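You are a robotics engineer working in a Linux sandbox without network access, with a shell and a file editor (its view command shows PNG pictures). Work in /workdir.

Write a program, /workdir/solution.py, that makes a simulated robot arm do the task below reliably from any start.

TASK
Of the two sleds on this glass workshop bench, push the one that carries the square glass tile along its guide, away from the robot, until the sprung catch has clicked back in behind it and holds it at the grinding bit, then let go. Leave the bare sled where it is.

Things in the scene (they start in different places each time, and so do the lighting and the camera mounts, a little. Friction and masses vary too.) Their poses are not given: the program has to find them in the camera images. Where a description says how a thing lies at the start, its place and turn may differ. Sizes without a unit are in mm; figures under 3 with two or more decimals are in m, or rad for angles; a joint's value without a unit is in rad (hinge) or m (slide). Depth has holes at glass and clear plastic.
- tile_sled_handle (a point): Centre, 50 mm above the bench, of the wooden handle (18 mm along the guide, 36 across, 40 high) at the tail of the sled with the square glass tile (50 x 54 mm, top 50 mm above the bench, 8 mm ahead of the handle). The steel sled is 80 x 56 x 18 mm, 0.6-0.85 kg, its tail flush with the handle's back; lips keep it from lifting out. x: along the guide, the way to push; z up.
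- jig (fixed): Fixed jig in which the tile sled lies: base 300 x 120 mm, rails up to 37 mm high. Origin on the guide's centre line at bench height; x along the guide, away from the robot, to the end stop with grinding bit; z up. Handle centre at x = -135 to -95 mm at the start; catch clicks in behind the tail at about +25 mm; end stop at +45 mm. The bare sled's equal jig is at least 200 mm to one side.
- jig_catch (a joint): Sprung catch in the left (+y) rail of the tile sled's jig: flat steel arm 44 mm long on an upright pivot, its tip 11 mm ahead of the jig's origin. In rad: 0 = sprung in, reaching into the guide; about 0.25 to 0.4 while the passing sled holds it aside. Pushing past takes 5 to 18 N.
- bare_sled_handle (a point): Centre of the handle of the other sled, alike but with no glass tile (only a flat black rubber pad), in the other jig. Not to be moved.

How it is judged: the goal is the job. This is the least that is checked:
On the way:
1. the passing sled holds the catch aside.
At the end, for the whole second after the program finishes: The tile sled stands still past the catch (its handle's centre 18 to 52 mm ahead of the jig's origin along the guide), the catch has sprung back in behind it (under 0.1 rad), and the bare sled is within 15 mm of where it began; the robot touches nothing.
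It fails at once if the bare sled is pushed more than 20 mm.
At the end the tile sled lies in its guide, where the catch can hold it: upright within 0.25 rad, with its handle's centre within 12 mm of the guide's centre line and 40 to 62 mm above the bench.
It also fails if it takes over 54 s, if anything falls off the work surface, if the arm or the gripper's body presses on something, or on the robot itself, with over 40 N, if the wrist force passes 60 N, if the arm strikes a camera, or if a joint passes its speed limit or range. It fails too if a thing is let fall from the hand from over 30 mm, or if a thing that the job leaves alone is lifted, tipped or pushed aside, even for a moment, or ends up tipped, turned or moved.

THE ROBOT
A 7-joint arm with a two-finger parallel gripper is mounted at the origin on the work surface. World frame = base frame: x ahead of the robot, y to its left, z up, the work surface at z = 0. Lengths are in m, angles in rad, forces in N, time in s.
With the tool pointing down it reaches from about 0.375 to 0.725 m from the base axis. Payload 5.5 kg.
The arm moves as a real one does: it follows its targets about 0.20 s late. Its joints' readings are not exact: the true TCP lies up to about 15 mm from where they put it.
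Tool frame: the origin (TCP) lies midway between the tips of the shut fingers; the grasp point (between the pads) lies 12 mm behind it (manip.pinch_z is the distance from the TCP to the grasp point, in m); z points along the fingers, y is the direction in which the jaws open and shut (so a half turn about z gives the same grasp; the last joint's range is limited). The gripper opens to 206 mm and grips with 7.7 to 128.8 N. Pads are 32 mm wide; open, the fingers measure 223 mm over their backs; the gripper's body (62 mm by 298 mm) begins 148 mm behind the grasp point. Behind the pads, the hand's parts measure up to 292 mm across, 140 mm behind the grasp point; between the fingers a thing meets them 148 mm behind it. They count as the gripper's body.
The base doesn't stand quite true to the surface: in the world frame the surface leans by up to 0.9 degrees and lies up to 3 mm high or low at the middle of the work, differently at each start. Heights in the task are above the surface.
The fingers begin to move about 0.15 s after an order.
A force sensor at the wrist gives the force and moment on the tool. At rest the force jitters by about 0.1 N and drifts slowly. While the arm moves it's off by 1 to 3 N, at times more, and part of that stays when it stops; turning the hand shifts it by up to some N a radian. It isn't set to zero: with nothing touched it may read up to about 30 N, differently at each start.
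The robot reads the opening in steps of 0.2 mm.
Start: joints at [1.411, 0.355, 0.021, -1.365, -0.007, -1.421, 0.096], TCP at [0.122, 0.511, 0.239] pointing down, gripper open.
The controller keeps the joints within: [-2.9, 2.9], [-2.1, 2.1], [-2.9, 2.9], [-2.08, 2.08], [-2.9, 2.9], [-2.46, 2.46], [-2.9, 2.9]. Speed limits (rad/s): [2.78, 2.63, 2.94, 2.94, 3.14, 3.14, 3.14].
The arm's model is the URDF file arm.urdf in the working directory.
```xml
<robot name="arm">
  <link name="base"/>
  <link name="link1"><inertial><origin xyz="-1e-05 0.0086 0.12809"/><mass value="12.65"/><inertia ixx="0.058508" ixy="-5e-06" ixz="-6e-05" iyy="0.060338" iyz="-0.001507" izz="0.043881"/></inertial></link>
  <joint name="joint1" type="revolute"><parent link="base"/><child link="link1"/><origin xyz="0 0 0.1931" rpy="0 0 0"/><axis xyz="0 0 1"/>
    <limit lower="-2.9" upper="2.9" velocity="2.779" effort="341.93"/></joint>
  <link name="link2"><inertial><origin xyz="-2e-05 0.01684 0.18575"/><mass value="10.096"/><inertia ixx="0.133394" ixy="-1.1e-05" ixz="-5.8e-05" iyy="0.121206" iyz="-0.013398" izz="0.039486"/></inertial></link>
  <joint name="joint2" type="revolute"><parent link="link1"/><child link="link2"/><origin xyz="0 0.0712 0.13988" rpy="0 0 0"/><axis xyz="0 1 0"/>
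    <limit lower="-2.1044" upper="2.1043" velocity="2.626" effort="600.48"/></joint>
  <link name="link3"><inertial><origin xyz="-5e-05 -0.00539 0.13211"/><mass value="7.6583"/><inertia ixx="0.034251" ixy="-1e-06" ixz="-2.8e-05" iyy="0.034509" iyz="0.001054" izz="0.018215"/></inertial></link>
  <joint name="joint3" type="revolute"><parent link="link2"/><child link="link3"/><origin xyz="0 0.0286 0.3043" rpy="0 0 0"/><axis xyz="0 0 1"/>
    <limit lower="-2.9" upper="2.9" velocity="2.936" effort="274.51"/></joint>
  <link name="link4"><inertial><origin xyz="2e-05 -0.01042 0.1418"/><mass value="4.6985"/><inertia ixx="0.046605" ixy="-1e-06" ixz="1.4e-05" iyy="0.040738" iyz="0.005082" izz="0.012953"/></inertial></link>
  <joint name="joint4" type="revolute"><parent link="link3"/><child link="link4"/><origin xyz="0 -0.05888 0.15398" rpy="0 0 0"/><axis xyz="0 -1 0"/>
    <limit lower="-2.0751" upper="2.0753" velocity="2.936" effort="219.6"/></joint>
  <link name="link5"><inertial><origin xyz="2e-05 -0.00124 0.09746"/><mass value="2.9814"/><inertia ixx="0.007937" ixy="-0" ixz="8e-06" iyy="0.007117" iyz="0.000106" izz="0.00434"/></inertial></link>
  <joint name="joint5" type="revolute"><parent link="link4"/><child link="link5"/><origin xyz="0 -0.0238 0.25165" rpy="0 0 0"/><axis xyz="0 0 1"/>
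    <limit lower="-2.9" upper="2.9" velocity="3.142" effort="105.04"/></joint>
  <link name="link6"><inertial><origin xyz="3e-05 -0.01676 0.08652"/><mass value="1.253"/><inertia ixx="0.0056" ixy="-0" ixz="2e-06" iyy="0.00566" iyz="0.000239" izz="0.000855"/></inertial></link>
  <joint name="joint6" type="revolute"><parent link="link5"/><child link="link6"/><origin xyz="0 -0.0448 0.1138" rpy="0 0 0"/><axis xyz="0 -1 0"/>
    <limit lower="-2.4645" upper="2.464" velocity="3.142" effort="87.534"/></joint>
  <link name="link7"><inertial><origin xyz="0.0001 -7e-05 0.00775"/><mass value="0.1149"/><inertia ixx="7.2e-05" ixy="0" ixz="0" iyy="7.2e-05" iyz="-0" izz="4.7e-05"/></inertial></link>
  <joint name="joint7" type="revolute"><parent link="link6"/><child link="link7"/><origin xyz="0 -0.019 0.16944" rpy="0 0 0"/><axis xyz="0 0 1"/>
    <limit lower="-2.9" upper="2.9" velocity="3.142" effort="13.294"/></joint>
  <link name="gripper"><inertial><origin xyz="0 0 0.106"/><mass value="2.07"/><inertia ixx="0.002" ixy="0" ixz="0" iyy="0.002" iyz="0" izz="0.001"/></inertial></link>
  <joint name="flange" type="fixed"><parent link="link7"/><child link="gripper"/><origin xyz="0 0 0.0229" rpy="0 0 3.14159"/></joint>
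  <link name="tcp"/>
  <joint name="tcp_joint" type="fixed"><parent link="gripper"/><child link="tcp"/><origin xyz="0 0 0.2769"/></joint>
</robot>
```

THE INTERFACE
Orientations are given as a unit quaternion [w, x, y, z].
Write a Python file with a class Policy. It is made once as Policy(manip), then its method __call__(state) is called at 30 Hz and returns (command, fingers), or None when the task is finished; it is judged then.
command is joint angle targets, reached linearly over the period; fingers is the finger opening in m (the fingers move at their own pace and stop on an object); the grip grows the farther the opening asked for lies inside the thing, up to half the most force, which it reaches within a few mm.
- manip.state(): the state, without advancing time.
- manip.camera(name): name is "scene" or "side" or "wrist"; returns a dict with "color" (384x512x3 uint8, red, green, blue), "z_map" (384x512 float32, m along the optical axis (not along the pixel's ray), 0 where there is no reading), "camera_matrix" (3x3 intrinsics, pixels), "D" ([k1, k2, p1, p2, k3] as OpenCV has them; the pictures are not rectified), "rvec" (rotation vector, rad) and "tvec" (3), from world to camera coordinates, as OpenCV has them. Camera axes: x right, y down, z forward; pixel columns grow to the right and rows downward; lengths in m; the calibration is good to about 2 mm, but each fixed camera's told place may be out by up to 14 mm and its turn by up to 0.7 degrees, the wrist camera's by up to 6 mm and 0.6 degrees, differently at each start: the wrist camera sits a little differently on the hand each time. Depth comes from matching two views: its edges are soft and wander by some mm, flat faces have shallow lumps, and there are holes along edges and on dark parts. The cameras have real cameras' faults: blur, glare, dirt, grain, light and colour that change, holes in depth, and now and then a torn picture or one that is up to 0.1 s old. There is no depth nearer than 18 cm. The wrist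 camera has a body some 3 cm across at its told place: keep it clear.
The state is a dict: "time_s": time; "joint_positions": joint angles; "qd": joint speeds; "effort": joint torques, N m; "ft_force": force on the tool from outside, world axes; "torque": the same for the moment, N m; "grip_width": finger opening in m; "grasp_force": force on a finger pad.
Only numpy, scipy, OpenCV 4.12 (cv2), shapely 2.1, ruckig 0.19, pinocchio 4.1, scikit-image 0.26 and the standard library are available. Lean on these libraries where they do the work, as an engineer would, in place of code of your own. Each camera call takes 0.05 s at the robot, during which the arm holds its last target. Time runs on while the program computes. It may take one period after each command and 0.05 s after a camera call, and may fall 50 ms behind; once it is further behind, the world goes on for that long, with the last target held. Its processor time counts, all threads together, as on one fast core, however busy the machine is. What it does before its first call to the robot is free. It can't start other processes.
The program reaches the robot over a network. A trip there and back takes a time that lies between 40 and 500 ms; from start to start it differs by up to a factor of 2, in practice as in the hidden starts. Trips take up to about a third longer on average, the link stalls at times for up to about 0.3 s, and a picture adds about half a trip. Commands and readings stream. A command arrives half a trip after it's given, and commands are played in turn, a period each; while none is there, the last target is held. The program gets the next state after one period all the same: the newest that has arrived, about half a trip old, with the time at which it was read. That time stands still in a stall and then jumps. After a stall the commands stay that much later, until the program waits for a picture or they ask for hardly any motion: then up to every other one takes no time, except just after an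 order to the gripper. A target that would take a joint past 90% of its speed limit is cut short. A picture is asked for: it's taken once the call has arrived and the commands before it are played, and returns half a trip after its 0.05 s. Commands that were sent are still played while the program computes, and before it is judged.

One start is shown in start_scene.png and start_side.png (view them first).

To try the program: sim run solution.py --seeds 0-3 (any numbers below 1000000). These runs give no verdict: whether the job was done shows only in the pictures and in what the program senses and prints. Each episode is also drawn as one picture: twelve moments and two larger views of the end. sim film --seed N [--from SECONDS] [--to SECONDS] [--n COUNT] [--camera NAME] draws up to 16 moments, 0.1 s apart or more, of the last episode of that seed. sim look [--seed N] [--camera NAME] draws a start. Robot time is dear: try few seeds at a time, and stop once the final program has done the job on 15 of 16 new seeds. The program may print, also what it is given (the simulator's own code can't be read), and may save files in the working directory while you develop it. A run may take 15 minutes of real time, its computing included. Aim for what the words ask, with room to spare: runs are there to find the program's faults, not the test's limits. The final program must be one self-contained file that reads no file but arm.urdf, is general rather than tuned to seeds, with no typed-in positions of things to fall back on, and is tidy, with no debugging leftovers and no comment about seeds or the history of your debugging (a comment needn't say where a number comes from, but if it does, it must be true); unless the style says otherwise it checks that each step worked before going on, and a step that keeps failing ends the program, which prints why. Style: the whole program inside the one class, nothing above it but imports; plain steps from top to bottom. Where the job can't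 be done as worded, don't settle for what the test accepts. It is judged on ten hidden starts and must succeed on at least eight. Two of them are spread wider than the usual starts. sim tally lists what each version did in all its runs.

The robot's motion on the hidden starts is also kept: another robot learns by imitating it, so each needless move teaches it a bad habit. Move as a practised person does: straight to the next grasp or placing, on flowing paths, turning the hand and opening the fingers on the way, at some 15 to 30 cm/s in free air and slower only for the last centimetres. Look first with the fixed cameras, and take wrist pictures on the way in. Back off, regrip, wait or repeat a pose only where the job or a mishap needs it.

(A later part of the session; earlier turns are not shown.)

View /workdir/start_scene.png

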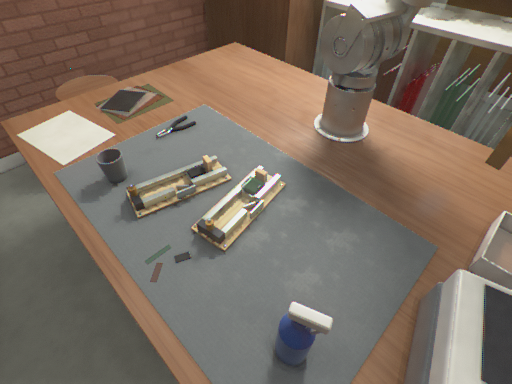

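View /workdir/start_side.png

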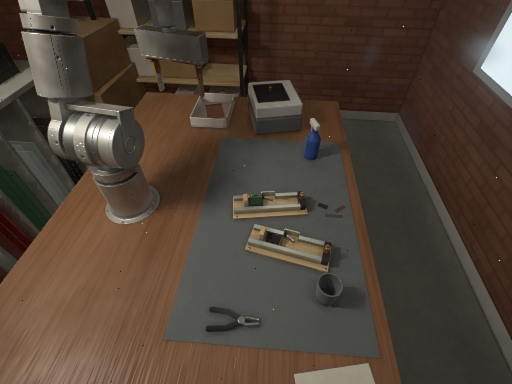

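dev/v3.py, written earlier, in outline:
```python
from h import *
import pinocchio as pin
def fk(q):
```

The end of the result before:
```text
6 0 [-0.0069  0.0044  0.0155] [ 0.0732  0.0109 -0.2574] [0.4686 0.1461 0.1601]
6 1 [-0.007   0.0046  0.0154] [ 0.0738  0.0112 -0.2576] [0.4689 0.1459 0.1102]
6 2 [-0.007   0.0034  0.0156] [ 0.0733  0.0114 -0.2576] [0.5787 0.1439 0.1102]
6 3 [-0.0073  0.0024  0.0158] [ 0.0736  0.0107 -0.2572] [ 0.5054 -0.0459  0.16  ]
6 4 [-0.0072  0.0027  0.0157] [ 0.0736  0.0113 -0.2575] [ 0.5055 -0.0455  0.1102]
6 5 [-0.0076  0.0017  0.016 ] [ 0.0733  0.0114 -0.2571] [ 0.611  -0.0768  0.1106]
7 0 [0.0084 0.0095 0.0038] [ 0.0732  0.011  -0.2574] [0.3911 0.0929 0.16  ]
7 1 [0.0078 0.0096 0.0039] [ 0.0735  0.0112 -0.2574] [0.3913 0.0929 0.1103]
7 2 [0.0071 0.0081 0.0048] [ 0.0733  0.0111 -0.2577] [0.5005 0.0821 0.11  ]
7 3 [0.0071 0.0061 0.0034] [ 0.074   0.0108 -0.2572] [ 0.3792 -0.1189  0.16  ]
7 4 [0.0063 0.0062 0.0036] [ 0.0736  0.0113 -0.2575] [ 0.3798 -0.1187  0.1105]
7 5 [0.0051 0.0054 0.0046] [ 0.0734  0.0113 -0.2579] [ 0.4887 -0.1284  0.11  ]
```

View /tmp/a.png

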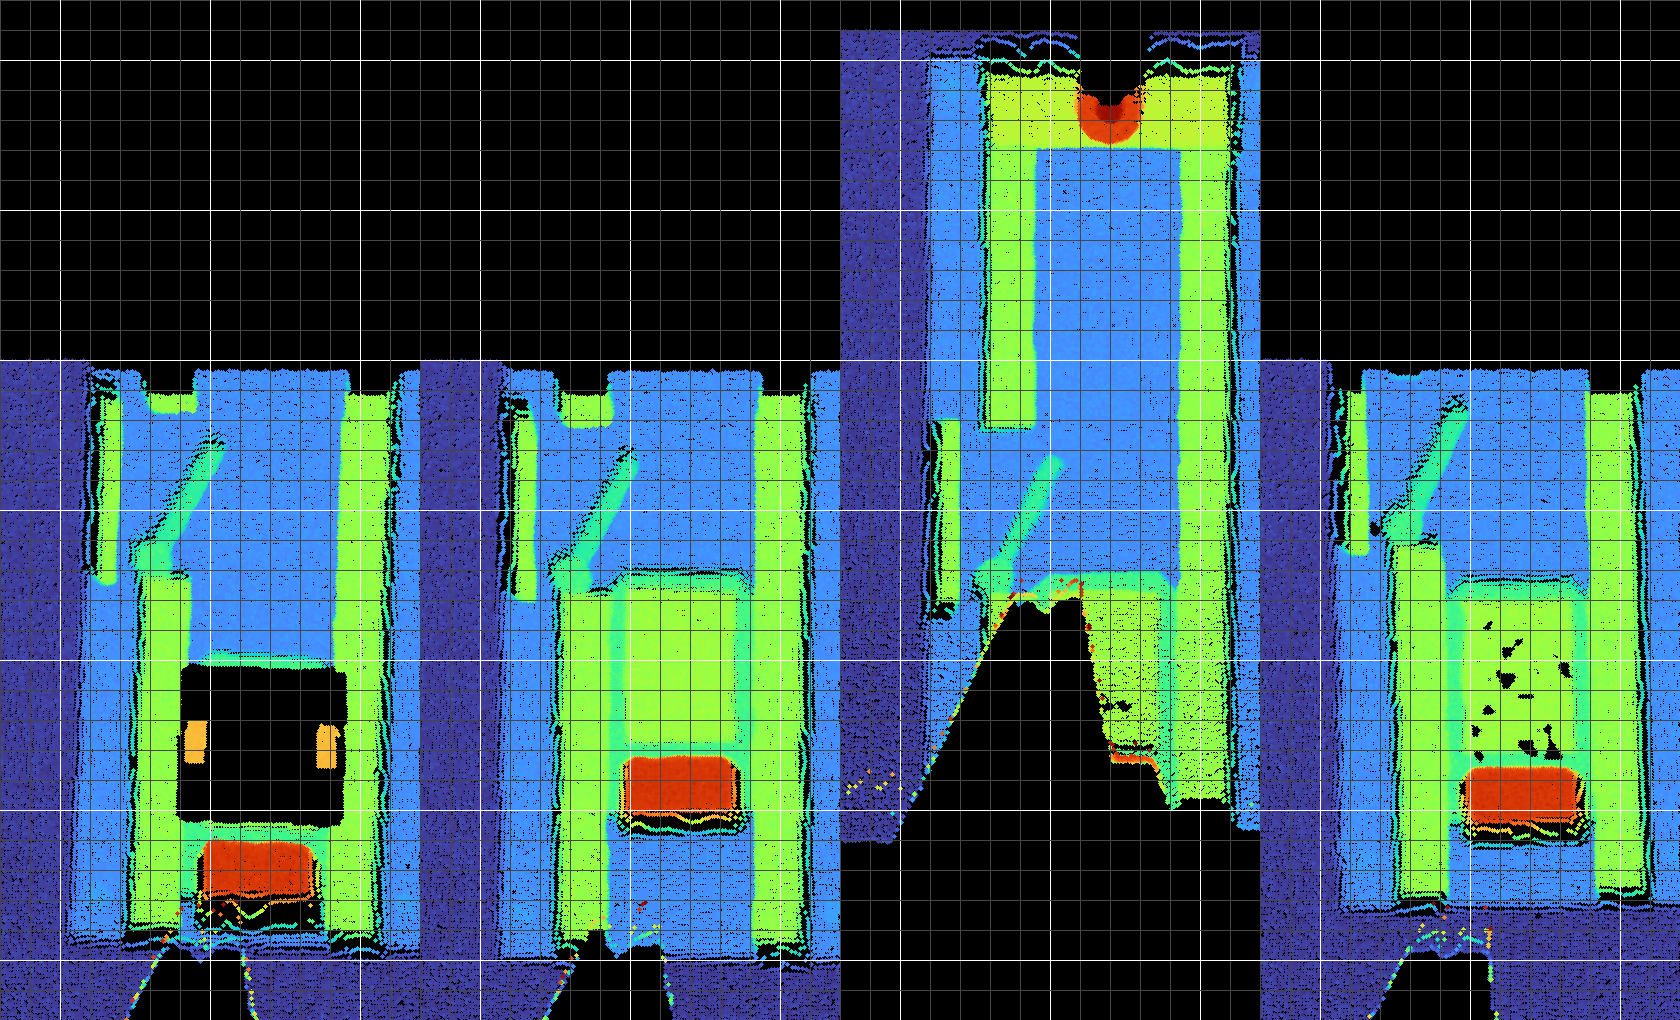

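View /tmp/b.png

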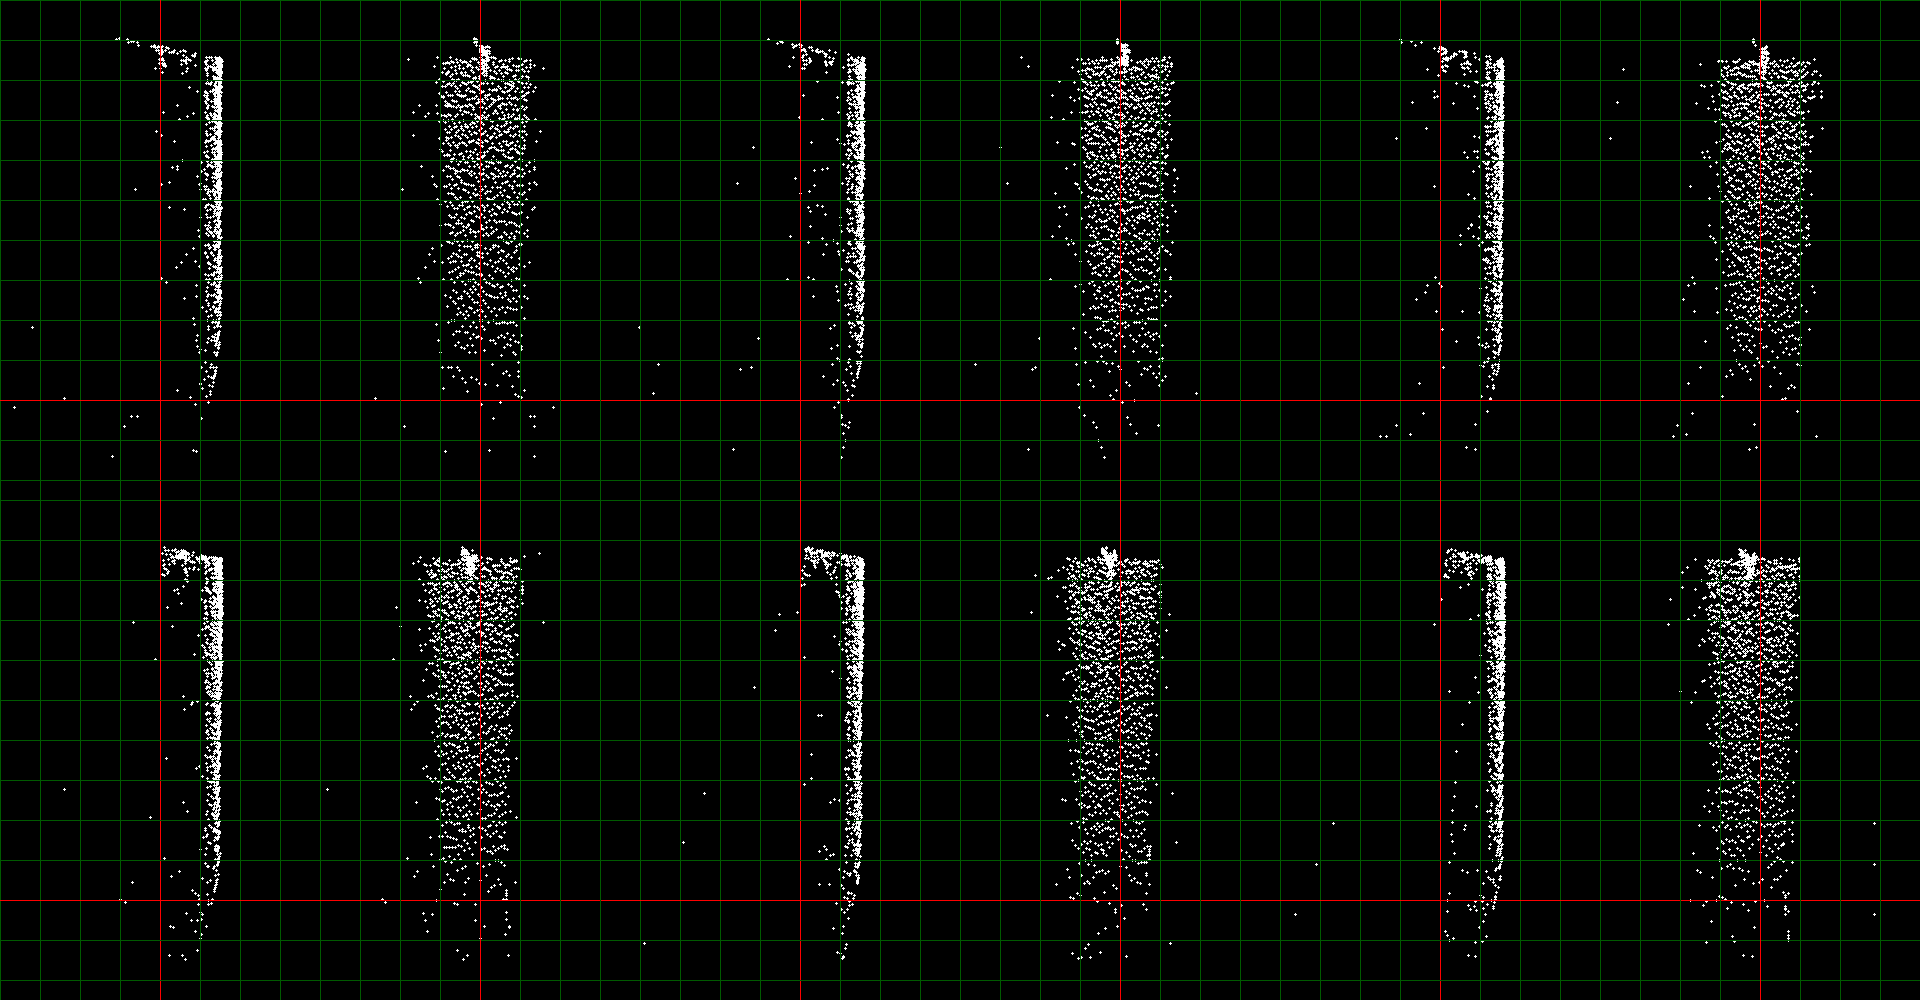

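```bash
cd /workdir/dev; cat > v4.py <<'E'
from v3 import *
for i in range(8):
    d=pickle.load(open(f'data/s{i}.pkl','rb'))
    for k in ('scene','side'):
        P=cloud(d[k])[d[k]['z_map']>0];Q=P[(P[:,0]>.3)&(P[:,0]<.85)&(abs(P[:,1])<.4)];w=plane2(Q);P[:,2]-=P[:,:2]@w[:2]+w[2]
        b=P[(P[:,0]>.5)&(P[:,0]<.88)&(abs(P[:,1]-.35)<.2)&(P[:,2]>.12)]
        print(i,k,np.percentile(b[:,2],99),np.percentile(b[:,:2],[2,98],axis=0).T.ravel())
d=pickle.load(open('data/s6.pkl','rb'))
for x,q,st in d['log'][:110:4]:
    print(round(st['time_s'],2),x[:3],fk(st['joint_positions']).translation,st['ft_force'],round(st['grip_width'],4),st['grasp_force'])
c,st,j=d['w'][5];P=cloud(c)[c['z_map']>0];w=plane2(P);H=P[:,2]-P[:,:2]@w[:2]-w[2]
print(np.c_[np.histogram(H*1000,np.arange(0,82))[0],np.arange(0,81)].T)
E
python3 v4.py
```

```text
0 scene 0.1928652767443438 [0.504  0.7855 0.3372 0.5494]
0 side 0.1904105245060457 [0.5025 0.7808 0.3269 0.5493]
1 scene 0.1931264147566056 [0.5035 0.7792 0.3155 0.5492]
1 side 0.19185285493445475 [0.5046 0.7702 0.3076 0.5492]
2 scene 0.19302252933693675 [0.5047 0.7807 0.3454 0.5489]
2 side 0.18966796435889335 [0.5035 0.794  0.3417 0.5496]
3 scene 0.19141471502362747 [0.5053 0.7996 0.3575 0.5496]
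3 side 0.19069964204234874 [0.504  0.8028 0.3581 0.5497]
4 scene 0.19184097116968596 [0.5041 0.8138 0.2929 0.5491]
4 side 0.19140762717524148 [0.5017 0.8096 0.2825 0.5497]
5 scene 0.19140551058765 [0.5028 0.7302 0.3832 0.5493]
5 side 0.19306516108842597 [0.5044 0.711  0.381  0.5497]
6 scene 0.19272015530629047 [0.5031 0.6946 0.3521 0.5491]
6 side 0.19193100301317365 [0.5116 0.6951 0.3603 0.5473]
7 scene 0.19317876787362923 [0.5043 0.8021 0.3437 0.5491]
7 side 0.19175616303443016 [0.5003 0.7926 0.3434 0.5493]
0.0 [0.1215 0.5104 0.2381] [0.1215 0.5104 0.2381] [-2.7752  7.2636  0.7972] 0.2057 0.0
0.83 [0.1222 0.5096 0.2379] [0.1215 0.5104 0.2381] [-2.7018  7.4743  0.9148] 0.2057 0.0
0.95 [0.1254 0.5063 0.2372] [0.1215 0.5104 0.2381] [-2.7624  7.254   0.6984] 0.2057 0.0
0.95 [0.1322 0.4991 0.2357] [0.1215 0.5104 0.2381] [-2.7624  7.254   0.6984] 0.2057 0.0
1.23 [0.1436 0.4872 0.2331] [0.1215 0.5103 0.2381] [-2.4297  7.3437  0.8981] 0.1779 0.0
1.38 [0.1597 0.4703 0.2295] [0.1213 0.5094 0.2374] [-2.7198  7.0842  0.8777] 0.1421 0.0
1.5 [0.1804 0.4485 0.2249] [0.1216 0.5088 0.2369] [-3.6359  7.6049  0.6897] 0.1101 0.0
1.61 [0.2051 0.4226 0.2193] [0.1243 0.5065 0.2366] [-3.777   7.463   1.3782] 0.0823 0.0
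1.77 [0.2332 0.3931 0.213 ] [0.1333 0.4977 0.2352] [-3.422   7.9635  0.9131] 0.0418 0.0
1.91 [0.2636 0.3612 0.2062] [0.1467 0.4841 0.2324] [-3.528   7.8233  1.1262] 0.0071 0.0
2.02 [0.2951 0.3281 0.1991] [0.1602 0.4701 0.2295] [-2.6715  8.0875  0.3811] 0.0006 0.0
2.16 [0.3267 0.295  0.192 ] [0.1822 0.4473 0.2248] [-2.1201  7.7714  1.2151] 0.0004 0.0
2.3 [0.3571 0.2631 0.1851] [0.2085 0.4198 0.219 ] [-2.1185  7.9733  1.2462] 0.0004 0.0
2.43 [0.3851 0.2336 0.1788] [0.2365 0.3903 0.2128] [-1.5812  6.272   0.374 ] 0.0004 0.0
2.55 [0.4099 0.2076 0.1732] [0.2628 0.3625 0.2069] [-1.0447  5.4149  2.0651] 0.0004 0.0
2.68 [0.4306 0.1859 0.1686] [0.2939 0.3296 0.2   ] [-0.5872  5.8666  0.5105] 0.0004 0.0
2.83 [0.4467 0.169  0.165 ] [0.329  0.2927 0.1933] [0.2384 3.7206 2.0611] 0.0004 0.0
2.96 [0.458  0.1571 0.1624] [0.3575 0.2634 0.189 ] [-0.4286  3.3054  0.8778] 0.0004 0.0
3.09 [0.4649 0.1499 0.1609] [0.3828 0.2322 0.1812] [0.809  4.318  0.9785] 0.0004 0.0
3.22 [0.4681 0.1466 0.1602] [0.4044 0.207  0.175 ] [1.0009 3.1181 1.7412] 0.0004 0.0
3.35 [0.4688 0.1458 0.16  ] [0.4256 0.1855 0.1706] [0.822  3.3297 1.5904] 0.0004 0.0
3.49 [0.4688 0.1458 0.16  ] [0.4428 0.1673 0.1667] [0.5206 2.1169 0.4182] 0.0004 0.0
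3.62 [0.4688 0.1458 0.16  ] [0.4547 0.1559 0.164 ] [-0.26    1.4605  1.3424] 0.0004 0.0
3.73 [0.4688 0.1458 0.16  ] [0.4619 0.151  0.1622] [0.5904 1.8148 0.6938] 0.0004 0.0
3.9 [0.4688 0.1458 0.16  ] [0.4668 0.1474 0.1605] [0.1079 2.215  0.5053] 0.0004 0.0
4.47 [0.4688 0.1458 0.1586] [0.4686 0.146  0.16  ] [-0.0135  2.1633  0.6275] 0.0004 0.0
4.61 [0.4688 0.1458 0.1513] [0.4687 0.1459 0.16  ] [-0.0841  2.145   0.6851] 0.0004 0.0
4.75 [0.4688 0.1458 0.1386] [0.4687 0.1458 0.16  ] [-0.2547  2.0032  0.7547] 0.0004 0.0
[[34916  8189  1141   550   285   227   199   261   910  5945 11476  5411
   1141   519   483   411   334   352   357   305   331   321   346   335
    363   397   470   507   728   556   379   467   444   752  2697  4585
   2304   435   243   774  1345   554   107    52    43    41    39    44
     40    39    35    45    38    37    32    39    20    30    39    12
     23    22    15    29    29    80   158    79    26    15    11     7
     12    11    12    19    31    10     0     4     1]
 [    0     1     2     3     4     5     6     7     8     9    10    11
     12    13    14    15    16    17    18    19    20    21    22    23
     24    25    26    27    28    29    30    31    32    33    34    35
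     36    37    38    39    40    41    42    43    44    45    46    47
     48    49    50    51    52    53    54    55    56    57    58    59
     60    61    62    63    64    65    66    67    68    69    70    71
     72    73    74    75    76    77    78    79    80]]
```

```bash
cd /workdir/dev; cat > v5.py <<'E'
from v3 import *
from scipy.optimize import least_squares
B=np.array([[-153,147,-60,60,-9,10.5],[-150,116,-41,-24,0,35.5],[-150,-34,24,41,0,35.5],[23,116,24,41,0,35.5],[-35,25,50,57,0,35.5],[116,140,-41,41,0,40.5]])/1000
def loc(P,j):
    c,s=np.cos(j[2]),np.sin(j[2]);return np.c_[(P[:,:2]-j[:2])@np.array([[c,-s],[s,c]]),P[:,2]]
def sdf(L):
    d=np.maximum(B[:,0::2]-L[:,None],L[:,None]-B[:,1::2]).max(2).min(1);return np.minimum(d,L[:,2])
A=[]
for i in (6,7):
    d=pickle.load(open(f'data/s{i}.pkl','rb'))
    for n,(c,st,j) in enumerate(d['w']):
        P=cloud(c)[c['z_map']>0];w=plane2(P);P[:,2]-=P[:,:2]@w[:2]+w[2];P=P[P[:,2]<.08]
        j=np.array(j);L=loc(P,j);Q=P[(abs(L[:,1])<.085)][::4]
        for f in (.006,.002): j=least_squares(lambda j:sdf(loc(Q,j)),j,loss='cauchy',f_scale=f,x_scale=[1,1,10]).x
        L=loc(P,j);hd=L[(L[:,2]>.062)&(abs(L[:,1])<.025)&(L[:,0]<.06)]
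        print(i,n,j,len(hd),np.percentile(hd,[5,50,95],axis=0).T.ravel()*1000 if len(hd) else '');A.append(L*1000)
A=np.vstack(A)
def prof(name,ax,rng,o,orng):
    k=(A[:,o]>orng[0])&(A[:,o]<orng[1]);Q=A[k];print(name,[(int(x),round(float(np.median(Q[abs(Q[:,ax]-x)<.5,2])))) for x in np.arange(*rng) if (abs(Q[:,ax]-x)<.5).any()])
prof('rail rear',0,(-160,-140),1,(-38,-28));prof('base rear',0,(-160,-145),1,(-57,-47));prof('base front',0,(140,156),1,(-57,-47))
prof('stop',0,(110,148),1,(-21,-14));prof('gap',0,(-42,-22),1,(26,29));prof('gap2',0,(16,30),1,(28,38));prof('wall',0,(-42,32),1,(52,55));prof('across',1,(-65,66),0,(40,100));prof('across2',1,(8,64),0,(2,8));prof('catch',0,(0,18),1,(16,20))
E
python3 v5.py
```

```text
6 0 [ 0.6177  0.1232 -0.0592] 594 [-136.2018 -128.4521 -120.9812  -15.9585   -1.3784   13.5587   64.4341
   68.0153   69.432 ]
6 1 [ 0.6176  0.1235 -0.0551] 806 [-135.8292 -128.1501 -120.9645  -15.7935   -0.3092   14.6813   64.3002
   68.0696   69.3584]
6 2 [ 0.6181  0.1221 -0.0534] 8 [-49.577  -39.0424 -34.4075   6.0825  17.8787  21.4287  63.0289  70.3237
  76.7093]
6 3 [ 0.6397 -0.1042 -0.2932] 637 [-104.8574  -97.0422  -89.4316  -14.6505    0.6716   16.1399   65.0851
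   68.2306   69.5674]
6 4 [ 0.6399 -0.1041 -0.2934] 870 [-104.4254  -96.8232  -89.1733  -14.3629    1.1844   16.0996   65.0462
   68.3051   69.4984]
6 5 [ 0.64   -0.1046 -0.3009] 44 [-88.7848 -87.0877 -29.4571 -15.8647  -6.0581   9.7638  63.0386  67.4928
  77.6087]
7 0 [ 0.5511  0.0619 -0.0772] 617 [-124.956  -117.3412 -109.7324  -15.8422   -0.3077   15.2687   64.9286
   68.245    69.5127]
7 1 [ 0.5507  0.062  -0.0821] 830 [-124.1619 -116.2867 -109.1417  -15.8063    0.1057   15.0825   65.1193
   68.1413   69.4723]
7 2 [ 0.5513  0.061  -0.0882] 19 [-96.4276 -58.1757 -44.8174   3.4486   8.8586  19.9729  62.3346  68.3659
  79.0055]
7 3 [ 0.5364 -0.146  -0.1095] 586 [-123.7817 -115.9037 -108.5754  -15.9448   -0.3022   14.5098   64.1014
   67.9046   69.2879]
7 4 [ 0.5366 -0.1457 -0.1123] 815 [-123.5408 -115.8188 -108.2615  -15.6827   -0.3643   14.8611   64.6169
   68.0175   69.3463]
7 5 [ 0.537  -0.147  -0.1104] 2 [-95.8957 -94.4617 -93.0278  -1.3391  -1.2732  -1.2073  66.319   70.8884
  75.4578]
rail rear [(-160, 0), (-159, 0), (-158, 1), (-157, 3), (-156, 5), (-155, 7), (-154, 13), (-153, 18), (-152, 21), (-151, 25), (-150, 31), (-149, 31), (-148, 35), (-147, 35), (-146, 35), (-145, 36), (-144, 35), (-143, 35), (-142, 35), (-141, 36)]
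base rear [(-160, 0), (-159, 0), (-158, 0), (-157, 1), (-156, 2), (-155, 6), (-154, 8), (-153, 9), (-152, 10), (-151, 11), (-150, 11), (-149, 11), (-148, 10), (-147, 10), (-146, 11)]
base front [(140, 11), (141, 11), (142, 10), (143, 10), (144, 9), (145, 8), (146, 5), (147, 3), (148, 1), (149, 0), (150, 0), (151, 0), (152, 0), (153, 0), (154, 0), (155, -2)]
stop [(110, 11), (111, 10), (112, 10), (113, 11), (114, 11), (115, 14), (116, 28), (117, 39), (118, 40), (119, 40), (120, 40), (121, 41), (122, 40), (123, 40), (124, 41), (125, 40), (126, 40), (127, 40), (128, 40), (129, 41), (130, 41), (131, 41), (132, 40), (133, 41), (134, 40), (135, 41), (136, 40), (137, 40), (138, 39), (139, 38), (142, 29), (143, 26), (144, 24), (145, 22)]
gap [(-42, 35), (-41, 35), (-40, 35), (-39, 35), (-38, 35), (-37, 35), (-36, 34), (-35, 34), (-34, 31), (-33, 12), (-32, 11), (-31, 15), (-30, 12), (-29, 11), (-28, 10), (-27, 10), (-26, 10), (-25, 10), (-24, 10), (-23, 11)]
gap2 [(16, 10), (17, 10), (18, 10), (19, 10), (20, 11), (21, 11), (22, 14), (23, 26), (24, 35), (25, 35), (26, 35), (27, 35), (28, 35), (29, 35)]
wall [(-42, 11), (-41, 11), (-40, 11), (-39, 11), (-38, 11), (-37, 11), (-36, 19), (-35, 34), (-34, 35), (-33, 35), (-32, 35), (-31, 35), (-30, 35), (-29, 35), (-28, 35), (-27, 35), (-26, 35), (-25, 35), (-24, 35), (-23, 35), (-22, 35), (-21, 35), (-20, 35), (-19, 35), (-18, 35), (-17, 35), (-16, 35), (-15, 35), (-14, 35), (-13, 36), (-12, 35), (-11, 35), (-10, 36), (-9, 35), (-8, 35), (-7, 36), (-6, 35), (-5, 35), (-4, 35), (-3, 35), (-2, 35), (-1, 35), (0, 35), (1, 35), (2, 35), (3, 35), (4, 35), (5, 35), (6, 35), (7, 35), (8, 35), (9, 35), (10, 35), (11, 35), (12, 35), (13, 35), (14, 35), (15, 35), (16, 35), (17, 35), (18, 35), (19, 35), (20, 35), (21, 35), (22, 35), (23, 34), (24, 25), (25, 12), (26, 11), (27, 11), (28, 10), (29, 10), (30, 11), (31, 10)]
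across [(-65, 0), (-64, 0), (-63, 0), (-62, 1), (-61, 2), (-60, 6), (-59, 8), (-58, 10), (-57, 10), (-56, 10), (-55, 10), (-54, 10), (-53, 10), (-52, 10), (-51, 10), (-50, 10), (-49, 10), (-48, 10), (-47, 10), (-46, 10), (-45, 11), (-44, 12), (-43, 15), (-42, 20), (-41, 25), (-40, 31), (-39, 34), (-38, 35), (-37, 35), (-36, 35), (-35, 35), (-34, 36), (-33, 36), (-32, 35), (-31, 36), (-30, 35), (-29, 35), (-28, 35), (-27, 35), (-26, 35), (-25, 32), (-24, 14), (-23, 10), (-22, 10), (-21, 10), (-20, 10), (-19, 10), (-18, 11), (-17, 10), (-16, 11), (-15, 10), (-14, 10), (-13, 10), (-12, 10), (-11, 10), (-10, 11), (-9, 10), (-8, 10), (-7, 10), (-6, 10), (-5, 10), (-4, 10), (-3, 10), (-2, 10), (-1, 11), (0, 11), (1, 10), (2, 10), (3, 10), (4, 10), (5, 10), (6, 10), (7, 10), (8, 10), (9, 10), (10, 10), (11, 10), (12, 10), (13, 10), (14, 10), (15, 10), (16, 10), (17, 10), (18, 10), (19, 10), (20, 10), (21, 10), (22, 10), (23, 10), (24, 12), (25, 28), (26, 35), (27, 35), (28, 35), (29, 35), (30, 35), (31, 35), (32, 35), (33, 35), (34, 35), (35, 35), (36, 35), (37, 35), (38, 35), (39, 35), (40, 31), (41, 27), (42, 18), (43, 15), (44, 11), (45, 10), (46, 11), (47, 10), (48, 11), (49, 10), (50, 11), (51, 10), (52, 10), (53, 10), (54, 10), (55, 10), (56, 10), (57, 10), (58, 10), (59, 10), (60, 8), (61, 5), (62, 2), (63, 0), (64, 0), (65, 0)]
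across2 [(8, 11), (9, 10), (10, 11), (11, 10), (12, 10), (13, 10), (14, 11), (15, 11), (16, 11), (17, 17), (18, 24), (19, 26), (20, 26), (21, 26), (22, 26), (23, 25), (24, 21), (25, 16), (26, 12), (27, 11), (28, 11), (29, 10), (30, 10), (31, 10), (32, 10), (33, 10), (34, 10), (35, 11), (36, 10), (37, 10), (38, 10), (39, 10), (40, 10), (41, 10), (42, 10), (43, 11), (44, 10), (45, 11), (46, 10), (47, 10), (48, 11), (49, 14), (50, 29), (51, 35), (52, 36), (53, 35), (54, 35), (55, 34), (56, 31), (57, 25), (59, 15), (60, 10), (61, 4), (62, 2), (63, 0)]
catch [(0, 11), (1, 12), (2, 16), (3, 17), (4, 21), (5, 24), (6, 25), (7, 25), (8, 26), (9, 26), (10, 26), (11, 23), (12, 16), (13, 12), (14, 11), (15, 11), (16, 11), (17, 11)]
```

```bash
cd /workdir; cat > solution.py <<'E'
from types import SimpleNamespace

import cv2
import numpy as np
import pinocchio as pin
from scipy.optimize import least_squares


class Policy:
    """Pushes the sled with the glass tile past its catch, with the edge of the shut fingers.

    A hand pose is (x, y, z, yaw) of the TCP. A jig pose is (x, y, yaw) of the jig's origin.
    Places on a jig are given as: along the guide, to its left, height above the bench.
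    """

    PERIOD = 1 / 30
    TRIES = 3
    SHUT = 0.0

    # The jig's fixed parts as boxes: (back, front, right, left, bottom, top).
    JIG_BOXES = 1e-3 * np.array([
        [-154, 146, -60, 60, -10, 10.5],  # base
        [-152, 116, -41, -24, 0, 35.5],   # right rail
        [-152, -34, 24, 41, 0, 35.5],     # left rail, behind the catch
        [23, 116, 24, 41, 0, 35.5],       # left rail, ahead of the catch
        [-36, 24, 50, 57, 0, 35.5],       # wall beside the catch
        [116, 141, -41, 41, 0, 40.5],     # end stop
    ])
    CELL = 0.004            # of the maps in which jigs are searched for
    LEVELS = (0.005, 0.023)  # heights that part bench from base, and base from rails

    HANDLE_GOAL = 0.041     # past the click at 0.025, just short of the end stop at 0.045
    HANDLE_HOME = 0.032     # from here on the sled's tail is well clear of the catch
    FINGER_EDGE = 0.016     # from the TCP to the fingers' leading edge
    TOUCH = FINGER_EDGE + 0.009  # from the TCP to the handle's centre while pushing
    PUSH_HEIGHT = 0.050
    LOOK_HEIGHT = 0.120
    LOOK_BACK = 0.062       # the hand looks from this far behind the handle's centre
    FORCE_LIMIT = 32.0

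    SHOULDER_HEIGHT = 0.333
    WRIST_TO_TCP = 0.469
    FOLDED_REACH = 0.45     # least distance from shoulder to wrist that spares the elbow's limit
    INNER_RADIUS = 0.40     # the hand travels no nearer than this to the base axis

    class Failure(Exception):
        """A step could not be done."""

    def __init__(self, manip):
        cv2.setNumThreads(1)
        self.manip = manip
        self.model = pin.buildModelFromUrdf("arm.urdf")
        self.data = self.model.createData()
        self.tcp = self.model.getFrameId("tcp")
        self.rng = np.random.default_rng(0)
        self.templates = {yaw: self.jig_template(yaw) for yaw in np.radians(np.arange(-60, 61, 4))}
        self.state = self.joints = self.pose = None
        self.steps = self.job()

    def __call__(self, state):
        self.state = state
        try:
            return next(self.steps, None)
        except self.Failure as reason:
            print(f"Stopped: {reason}")
            return None

    # ---------------------------------------------------------------- the job

    def job(self):
        self.joints = np.array(self.state["joint_positions"])
        self.pose = self.hand_pose(self.joints)

        # 1. Find both jigs with the fixed cameras, the likelier tile sled first.
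        candidates = self.survey()

        # 2. Go behind its handle, shutting the fingers, and make sure of the tile from close by.
        for jig in candidates:
            yield from self.travel(self.look_pose(jig, jig.handle))
            jig = yield from self.look(jig)
            if jig.glass > 0.75:
                break
        else:
            raise self.Failure("neither sled carries a glass tile")

        # 3. Push the sled home, let go, and see where it stands.
        for _ in range(self.TRIES):
            reached = yield from self.push(jig)
            yield from self.move([(self.look_pose(jig, reached), 0.20)])
            jig = yield from self.look(jig)
            if jig.handle > self.HANDLE_HOME:
                break
        else:
            raise self.Failure(f"the sled sticks with its handle at {1e3 * jig.handle:.0f} mm")

        # 4. See that the catch has sprung in behind it.
        for _ in range(self.TRIES):
            if jig.catch_in:
                print(f"Done: the catch is in, the handle at {1e3 * jig.handle:.0f} mm.")
                return
            jig = yield from self.look(jig)
        raise self.Failure("the sled is home, but the catch is not seen behind it")

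    def survey(self):
        """Both jigs as the fixed cameras see them, the one that shows more glass first."""
        for _ in range(self.TRIES):
            views = [self.find_both_jigs(self.manip.camera(name)) for name in ("scene", "side")]
            views = [view for view in views if view]
            if not views:
                continue
            pairs = list(zip(*views))
            if any(np.linalg.norm(pair[0].pose[:2] - pair[-1].pose[:2]) > 0.06 for pair in pairs):
                continue
            jigs = [SimpleNamespace(pose=np.mean([jig.pose for jig in pair], axis=0),
                                    handle=np.mean([jig.handle for jig in pair]),
                                    glass=np.mean([jig.glass for jig in pair]),
                                    bench=np.zeros(3)) for pair in pairs]
            return sorted(jigs, key=lambda jig: -jig.glass)
        raise self.Failure("the fixed cameras do not show two jigs with their sleds")

    def look(self, expected):
        """The jig under the hand as the wrist camera sees it, once the arm has come to rest."""
        for _ in range(2 * self.TRIES):
            for _ in range(7):
                yield self.joints, self.SHUT
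            picture = self.manip.camera("wrist")
            state = self.manip.state()
            hand = self.tool_frame(np.array(state["joint_positions"]))
            if np.linalg.norm(hand.translation - self.pose[:3]) > 0.004 or state["grip_width"] > 0.004:
                continue
            jig = self.find_jig_under_hand(picture, hand, expected)
            if jig:
                return jig
        raise self.Failure("the wrist camera does not show the shut fingers, the jig and its handle")

    def push(self, jig):
        """Swoops down behind the handle and pushes it; returns how far along the handle got."""
        def behind(handle):
            return self.over_guide(jig, handle - self.TOUCH, self.PUSH_HEIGHT)

        contact = min(jig.handle + 0.003, self.HANDLE_GOAL)
        legs = [(behind(jig.handle - 0.016), 0.16),
                (behind(contact), 0.06),
                (behind(max(contact, self.HANDLE_GOAL - 0.015)), 0.10),
                (behind(self.HANDLE_GOAL), 0.04)]
        free_force = np.array(self.manip.state()["ft_force"])
        for command in self.move(legs):
            if np.linalg.norm(self.state["ft_force"] - free_force) > self.FORCE_LIMIT:
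                print("The hand met too much resistance: easing off.")
                stopped = self.hand_pose(np.array(self.state["joint_positions"]))
                yield from self.move([(stopped, 0.20)], blend=0.1)
                return self.to_jig(stopped[None, :3], jig.pose)[0, 0] + self.TOUCH
            yield command
        return self.HANDLE_GOAL

    # ---------------------------------------------------------------- motion

    def over_guide(self, jig, along, height):
        """The hand pose over the guide's centre line, facing along the guide."""
        x, y, z = self.from_jig(np.array([[along, 0.0, height]]), jig)[0]
        return np.array([x, y, z, jig.pose[2]])

    def look_pose(self, jig, handle):
        return self.over_guide(jig, handle - self.LOOK_BACK, self.LOOK_HEIGHT)

    def travel(self, goal):
        """Goes straight to the goal, bowing out only where that would crowd the robot's base."""
        path = np.linspace(self.pose, goal, 20)
        radius = np.linalg.norm(path[:, :2], axis=1)
        least = min(self.INNER_RADIUS, radius[-1])
        path[:, :2] *= np.maximum(1.0, least / radius)[:, None]
        yield from self.move([(pose, 0.28) for pose in path[1:]], blend=0.7)

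    def move(self, legs, blend=0.4):
        """Runs through (pose, speed) legs from rest to rest, rounding corners over `blend` s."""
        poses = np.array([self.pose] + [pose for pose, _ in legs])
        lengths = np.linalg.norm(np.diff(poses[:, :3], axis=0), axis=1)
        times = np.r_[0.0, np.cumsum(lengths / [speed for _, speed in legs] + 1e-6)]
        window = np.hanning(round(blend / self.PERIOD) + 2)[1:-1]
        ticks = self.PERIOD * np.arange(2 - len(window), times[-1] / self.PERIOD + len(window))
        path = [np.convolve(np.interp(ticks, times, axis), window / window.sum(), "valid")
                for axis in poses.T]
        for pose in np.transpose(path):
            self.pose, self.joints = pose, self.solve_joints(pose)
            yield self.joints, self.SHUT

    def tool_frame(self, joints):
        pin.framesForwardKinematics(self.model, self.data, joints)
        return self.data.oMf[self.tcp].copy()

    def hand_pose(self, joints):
        frame = self.tool_frame(joints)
        return np.r_[frame.translation, np.arctan2(frame.rotation[1, 0], frame.rotation[0, 0])]

    def tool_rotation(self, pose):
        """Fingers down; near the base the wrist leans outward, as the elbow can fold no further."""
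        x, y, z, yaw = pose
        radius = np.hypot(x, y)
        rise = z + self.WRIST_TO_TCP - self.SHOULDER_HEIGHT
        lack = np.sqrt(max(self.FOLDED_REACH ** 2 - rise ** 2, 0.0)) - radius
        lean = 0.01 * np.logaddexp(0.0, lack / 0.01) / self.WRIST_TO_TCP
        return pin.exp3(lean / radius * np.array([-y, x, 0.0])) @ pin.rpy.rpyToMatrix(np.pi, 0.0, yaw)

    def solve_joints(self, pose):
        """Inverse kinematics from the last target, leaving the redundant third joint alone."""
        rotation, joints = self.tool_rotation(pose), self.joints
        for _ in range(20):
            frame = self.tool_frame(joints)
            error = np.r_[pose[:3] - frame.translation, pin.log3(rotation @ frame.rotation.T)]
            if np.abs(error).max() < 1e-5 and np.all(np.abs(joints) < self.model.upperPositionLimit):
                return joints
            jacobian = pin.computeFrameJacobian(self.model, self.data, joints, self.tcp,
                                                pin.LOCAL_WORLD_ALIGNED)
            jacobian[:, 2] = 0.0
            joints = joints + np.linalg.lstsq(jacobian, error, rcond=1e-3)[0]
        raise self.Failure(f"the arm cannot reach {np.round(pose, 3)}")

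    # ---------------------------------------------------------------- vision

    def find_both_jigs(self, picture):
        """Both jigs in a fixed camera's picture, from right to left, or None."""
        points = self.point_cloud(picture, stride=1)
        centre, half_size = np.array([0.6, 0.0]), np.array([0.4, 0.55])
        points, bench = self.level(points, centre, half_size)
        if bench is None:
            return None
        guesses = self.match_jigs(points, centre, half_size, list(self.templates), count=2)
        jigs = [self.measure_jig(points, guess, bench) for guess in guesses]
        if not all(jigs):
            return None
        for jig in jigs:
            jig.glass = self.glass_share(picture, jig)
        return sorted(jigs, key=lambda jig: jig.pose[1])

    def find_jig_under_hand(self, picture, hand, expected):
        """The expected jig in a wrist picture, placed relative to the fingers seen in it, or None."""
        points = self.point_cloud(picture, stride=2)
        offset = self.finger_offset(points, hand)
        centre, half_size = expected.pose[:2], np.array([0.25, 0.25])
        points, bench = self.level(points, centre, half_size)
        if offset is None or bench is None:
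            return None
        yaws = [yaw for yaw in self.templates if abs(yaw - expected.pose[2]) < 0.12]
        jig = self.measure_jig(points, self.match_jigs(points, centre, half_size, yaws)[0], bench)
        if not jig or np.linalg.norm(jig.pose[:2] - centre) > 0.06:
            return None
        jig.glass = self.glass_share(picture, jig)
        jig.catch_in = self.catch_is_in(self.to_jig(points, jig.pose))
        jig.pose[:2] -= offset[:2]
        return jig

    def point_cloud(self, picture, stride):
        rows, columns = stride * np.array(np.nonzero(picture["z_map"][::stride, ::stride] > 0))
        if not len(rows):
            return np.empty((0, 3))
        pixels = np.c_[columns, rows].astype(np.float32)[:, None]
        rays = cv2.undistortPoints(pixels, np.array(picture["camera_matrix"]), np.array(picture["D"]))
        points = np.c_[rays[:, 0], np.ones(len(rows))] * picture["z_map"][rows, columns, None]
        return (points - picture["tvec"]) @ cv2.Rodrigues(np.array(picture["rvec"]))[0]

    def finger_offset(self, points, hand):
        """How far the wrist camera misplaces the shut fingers' leading edge, or None."""
        x, y, z = ((points - hand.translation) @ hand.rotation).T
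        edge = (np.abs(x - self.FINGER_EDGE) < 0.014) & (np.abs(y) < 0.025) & (np.abs(z + 0.04) < 0.025)
        if edge.sum() < 30:
            return None
        return hand.rotation @ [np.percentile(x[edge], 80) - self.FINGER_EDGE, np.median(y[edge]), 0.0]

    def level(self, points, centre, half_size):
        """An area's low points with z as height above the bench, and the bench: z = bench . (x, y, 1)."""
        points = points[np.all(np.abs(points[:, :2] - centre) < half_size, axis=1)
                        & (np.abs(points[:, 2] - 0.03) < 0.08)]
        if len(points) < 2000:
            return points, None
        sample = points[self.rng.integers(len(points), size=2000)]
        basis, z = np.c_[sample[:, :2], np.ones(len(sample))], sample[:, 2]
        triples = self.rng.integers(len(sample), size=(100, 3))
        planes = (np.linalg.pinv(basis[triples]) @ z[triples, None])[..., 0]
        bench = planes[(np.abs(planes @ basis.T - z) < 0.002).sum(axis=1).argmax()]
        for _ in range(3):
            flat = np.abs(basis @ bench - z) < 0.003
            bench = np.linalg.lstsq(basis[flat], z[flat], rcond=None)[0]
        points[:, 2] -= points[:, :2] @ bench[:2] + bench[2]
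        return points[points[:, 2] < 0.08], bench

    def jig_template(self, yaw):
        """For each of the LEVELS: +1 where a jig rises above it, -1 where not, 0 where either may be."""
        axis = self.CELL * np.arange(-45, 46)
        cells = np.stack(np.meshgrid(axis, axis, [0.0], indexing="ij"), axis=-1).reshape(-1, 3)
        local = self.to_jig(cells, (0.0, 0.0, yaw))
        along, across = local[:, 0], np.abs(local[:, 1])
        layers = np.transpose([np.where(self.jig_distance(local + [0, 0, level]) < 0, 1.0, -1.0)
                               for level in self.LEVELS])
        layers[(np.abs(along) > 0.17) | (across > 0.076)] = 0.0
        layers[(along < 0.116) & (across < 0.024), 1] = 0.0
        return layers.reshape(len(axis), len(axis), -1).astype(np.float32)

    def match_jigs(self, points, centre, half_size, yaws, count=1):
        """Rough poses of the best matches of the jig's templates in an area of the bench."""
        corner, shape = centre - half_size, np.round(2 * half_size / self.CELL).astype(int)
        cells = np.ravel_multi_index(((points[:, :2] - corner) / self.CELL).astype(int).T, shape, mode="clip")
        layers = np.dstack([np.sign(np.bincount(cells, np.sign(points[:, 2] - level), shape.prod()))
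                            .reshape(shape) for level in self.LEVELS]).astype(np.float32)
        scores = np.array([cv2.matchTemplate(layers, self.templates[yaw], cv2.TM_CCORR) for yaw in yaws])
        margin = len(self.templates[yaws[0]]) / 2
        places = corner + self.CELL * (np.moveaxis(np.indices(scores.shape[1:]), 0, -1) + margin)
        poses = []
        for _ in range(count):
            turn, row, column = np.unravel_index(scores.argmax(), scores.shape)
            poses.append(np.r_[places[row, column], yaws[turn]])
            scores[:, np.linalg.norm(places - places[row, column], axis=-1) < 0.13] = -np.inf
        return poses

    def measure_jig(self, points, guess, bench):
        """Fits the jig's shape to the points and finds the sled's handle; None if either fails."""
        along, across, _ = self.to_jig(points, guess).T
        points = points[(np.abs(along) < 0.175) & (np.abs(across) < 0.075)]
        if len(points) < 500:
            return None
        sample = points[::1 + len(points) // 2500]

        def misfit(pose):
            return np.minimum(self.jig_distance(self.to_jig(sample, pose)), sample[:, 2])

        fit = least_squares(misfit, guess, loss="cauchy", f_scale=0.002, x_scale=[1, 1, 10],
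                            ftol=1e-4, max_nfev=25)
        raised = sample[:, 2] > self.LEVELS[0]
        fitting = np.sum(raised & (np.abs(fit.fun) < 0.004)) / len(sample)

        along, across, height = self.to_jig(points, fit.x).T
        top = (height > 0.058) & (np.abs(across) < 0.022) & (np.abs(along + 0.05) < 0.11)
        if fitting < 0.3 or top.sum() < 8:
            return None
        middle = np.median(along[top])
        top &= np.abs(along - middle) < 0.015
        if top.sum() < 8:
            return None
        return SimpleNamespace(pose=fit.x, bench=bench, handle=np.percentile(along[top], [10, 90]).mean())

    def glass_share(self, picture, jig):
        """The share of the tile's place on the sled that gives no depth, as glass does."""
        grid = np.meshgrid(jig.handle + np.linspace(0.024, 0.060, 10), np.linspace(-0.018, 0.018, 10), 0.049)
        places = self.from_jig(np.stack(grid, axis=-1).reshape(-1, 3), jig)
        pixels = cv2.projectPoints(places, np.array(picture["rvec"]), np.array(picture["tvec"]),
                                   np.array(picture["camera_matrix"]), np.array(picture["D"]))[0][:, 0]
        rows, columns = picture["z_map"].shape
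        column, row = np.clip(np.round(pixels).astype(int), 0, [columns - 1, rows - 1]).T
        return np.mean(picture["z_map"][row, column] == 0)

    @staticmethod
    def catch_is_in(local):
        """Whether the tip of the catch reaches into the guide, among points in the jig's frame."""
        along, across, height = local.T
        tip = (np.abs(along - 0.005) < 0.006) & (np.abs(across - 0.025) < 0.015) & (np.abs(height - 0.025) < 0.005)
        return tip.sum() >= 3 and np.median(across[tip]) < 0.0245

    def jig_distance(self, local):
        """Distance of points in the jig's frame from its fixed parts, negative inside them."""
        low, high = self.JIG_BOXES[:, 0::2, None], self.JIG_BOXES[:, 1::2, None]
        return np.maximum(low - local.T, local.T - high).max(axis=1).min(axis=0)

    @staticmethod
    def to_jig(points, pose):
        return (points - [pose[0], pose[1], 0.0]) @ pin.rpy.rpyToMatrix(0.0, 0.0, pose[2])

    @staticmethod
    def from_jig(local, jig):
        points = local @ pin.rpy.rpyToMatrix(0.0, 0.0, jig.pose[2]).T + [jig.pose[0], jig.pose[1], 0.0]
        points[:, 2] += points[:, :2] @ jig.bench[:2] + jig.bench[2]
        return points
E
cat > dev/off.py <<'E'
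import sys,pickle,time,numpy as np,os
os.chdir('/workdir');sys.path.insert(0,'.')
from solution import Policy
from types import SimpleNamespace as NS
np.set_printoptions(precision=4,suppress=True)
p=Policy(None)
for i in range(8):
    d=pickle.load(open(f'dev/data/s{i}.pkl','rb'))
    for k in ('scene','side'):
        t=time.process_time();J=p.find_both_jigs(d[k]);t=time.process_time()-t
        print(i,k,'%.2f'%t,J and [(j.pose,round(j.handle*1e3),float(j.glass)) for j in J])
    for c,st,j in d.get('w',[]):
        t=time.process_time();hand=p.tool_frame(st['joint_positions']);J=p.find_jig_under_hand(c,hand,NS(pose=np.array(j)));t=time.process_time()-t
        print('   %.2f'%t,J and (J.pose,round(J.handle*1e3,1),J.glass,J.catch_in),p.finger_offset(p.point_cloud(c,2),hand))
E
OMP_NUM_THREADS=1 OPENBLAS_NUM_THREADS=1 python3 dev/off.py
```

```text
0 scene 0.40 [(array([ 0.6257, -0.105 , -0.0108]), -131, 0.01), (array([ 0.6797,  0.1192, -0.1966]), -97, 0.98)]
0 side 0.36 [(array([ 0.6247, -0.0982, -0.0011]), -132, 0.01), (array([ 0.678 ,  0.1253, -0.1894]), -98, 0.94)]
1 scene 0.32 [(array([ 0.6469, -0.0751,  0.1819]), -129, 0.98), (array([ 0.6266,  0.1241, -0.0013]), -101, 0.0)]
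1 side 0.32 [(array([ 0.6409, -0.0746,  0.1786]), -133, 0.93), (array([ 0.6222,  0.1238, -0.0065]), -104, 0.04)]
2 scene 0.34 [(array([ 0.6495, -0.1161,  0.0583]), -105, 0.01), (array([ 0.6412,  0.2089, -0.1641]), -105, 0.97)]
2 side 0.32 [(array([ 0.6738, -0.1113,  0.0616]), -112, 0.03), (array([ 0.6655,  0.2119, -0.1694]), -108, 0.96)]
3 scene 0.30 [(array([ 0.6358, -0.0333,  0.0396]), -127, 0.98), (array([0.5898, 0.137 , 0.1378]), -108, 0.0)]
3 side 0.41 [(array([ 0.6439, -0.0283,  0.0367]), -131, 0.98), (array([0.5987, 0.1424, 0.1247]), -112, 0.0)]
4 scene 0.43 [(array([ 0.6123, -0.1676, -0.3408]), -102, 0.0), (array([ 0.6388,  0.0654, -0.1646]), -109, 0.99)]
4 side 0.38 [(array([ 0.6135, -0.1696, -0.3379]), -103, 0.36), (array([ 0.64  ,  0.0636, -0.1652]), -112, 0.96)]
5 scene 0.43 [(array([ 0.6021, -0.1602, -0.0818]), -92, 0.99), (array([ 0.6707,  0.1257, -0.3215]), -94, 0.0)]
5 side 0.37 [(array([ 0.5921, -0.1548, -0.0847]), -98, 0.95), (array([ 0.6594,  0.1319, -0.3179]), -96, 0.0)]
6 scene 0.36 [(array([ 0.6462, -0.0958, -0.2738]), -94, 0.0), (array([ 0.6197,  0.1294, -0.0364]), -126, 1.0)]
6 side 0.34 [(array([ 0.6456, -0.0811, -0.2898]), -98, 0.0), (array([ 0.6214,  0.1459, -0.0525]), -132, 0.96)]
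   0.08 (array([ 0.6193,  0.1239, -0.0512]), np.float64(-128.9), np.float64(1.0), np.True_) [-0.001  -0.0005 -0.    ]
   0.12 (array([ 0.6183,  0.1243, -0.0511]), np.float64(-128.5), np.float64(0.99), np.True_) [-0.0005 -0.0006 -0.    ]
   0.08 None [-0.0011 -0.0011 -0.    ]
   0.08 (array([ 0.6405, -0.1042, -0.2918]), np.float64(-97.0), np.float64(0.08), np.True_) [-0.0008 -0.0001 -0.    ]
   0.08 (array([ 0.6407, -0.1037, -0.2968]), np.float64(-97.1), np.float64(0.01), np.True_) [-0.0006 -0.0007 -0.    ]
   0.06 (array([ 0.6414, -0.1041, -0.2987]), np.float64(-87.7), np.float64(0.0), np.True_) [-0.0012 -0.0007 -0.    ]
7 scene 0.35 [(array([ 0.525, -0.136, -0.113]), -111, 0.99), (array([ 0.5372,  0.0707, -0.0818]), -114, 0.0)]
7 side 0.41 [(array([ 0.5302, -0.1327, -0.0991]), -116, 0.98), (array([ 0.5422,  0.0734, -0.0587]), -116, 0.01)]
   0.06 (array([ 0.5523,  0.0593, -0.0794]), np.float64(-117.8), np.float64(0.04), np.True_) [-0.0009  0.003  -0.    ]
   0.05 (array([ 0.5517,  0.0595, -0.082 ]), np.float64(-117.1), np.float64(0.09), np.True_) [-0.0007  0.0025  0.    ]
   0.06 None [-0.0008  0.0023  0.    ]
   0.05 (array([ 0.5372, -0.1484, -0.1086]), np.float64(-116.7), np.float64(1.0), np.True_) [-0.0002  0.0025 -0.    ]
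   0.05 (array([ 0.5383, -0.1484, -0.1075]), np.float64(-116.9), np.float64(1.0), np.True_) [-0.0007  0.0025  0.    ]
   0.07 None [-0.0005  0.002  -0.    ]
```

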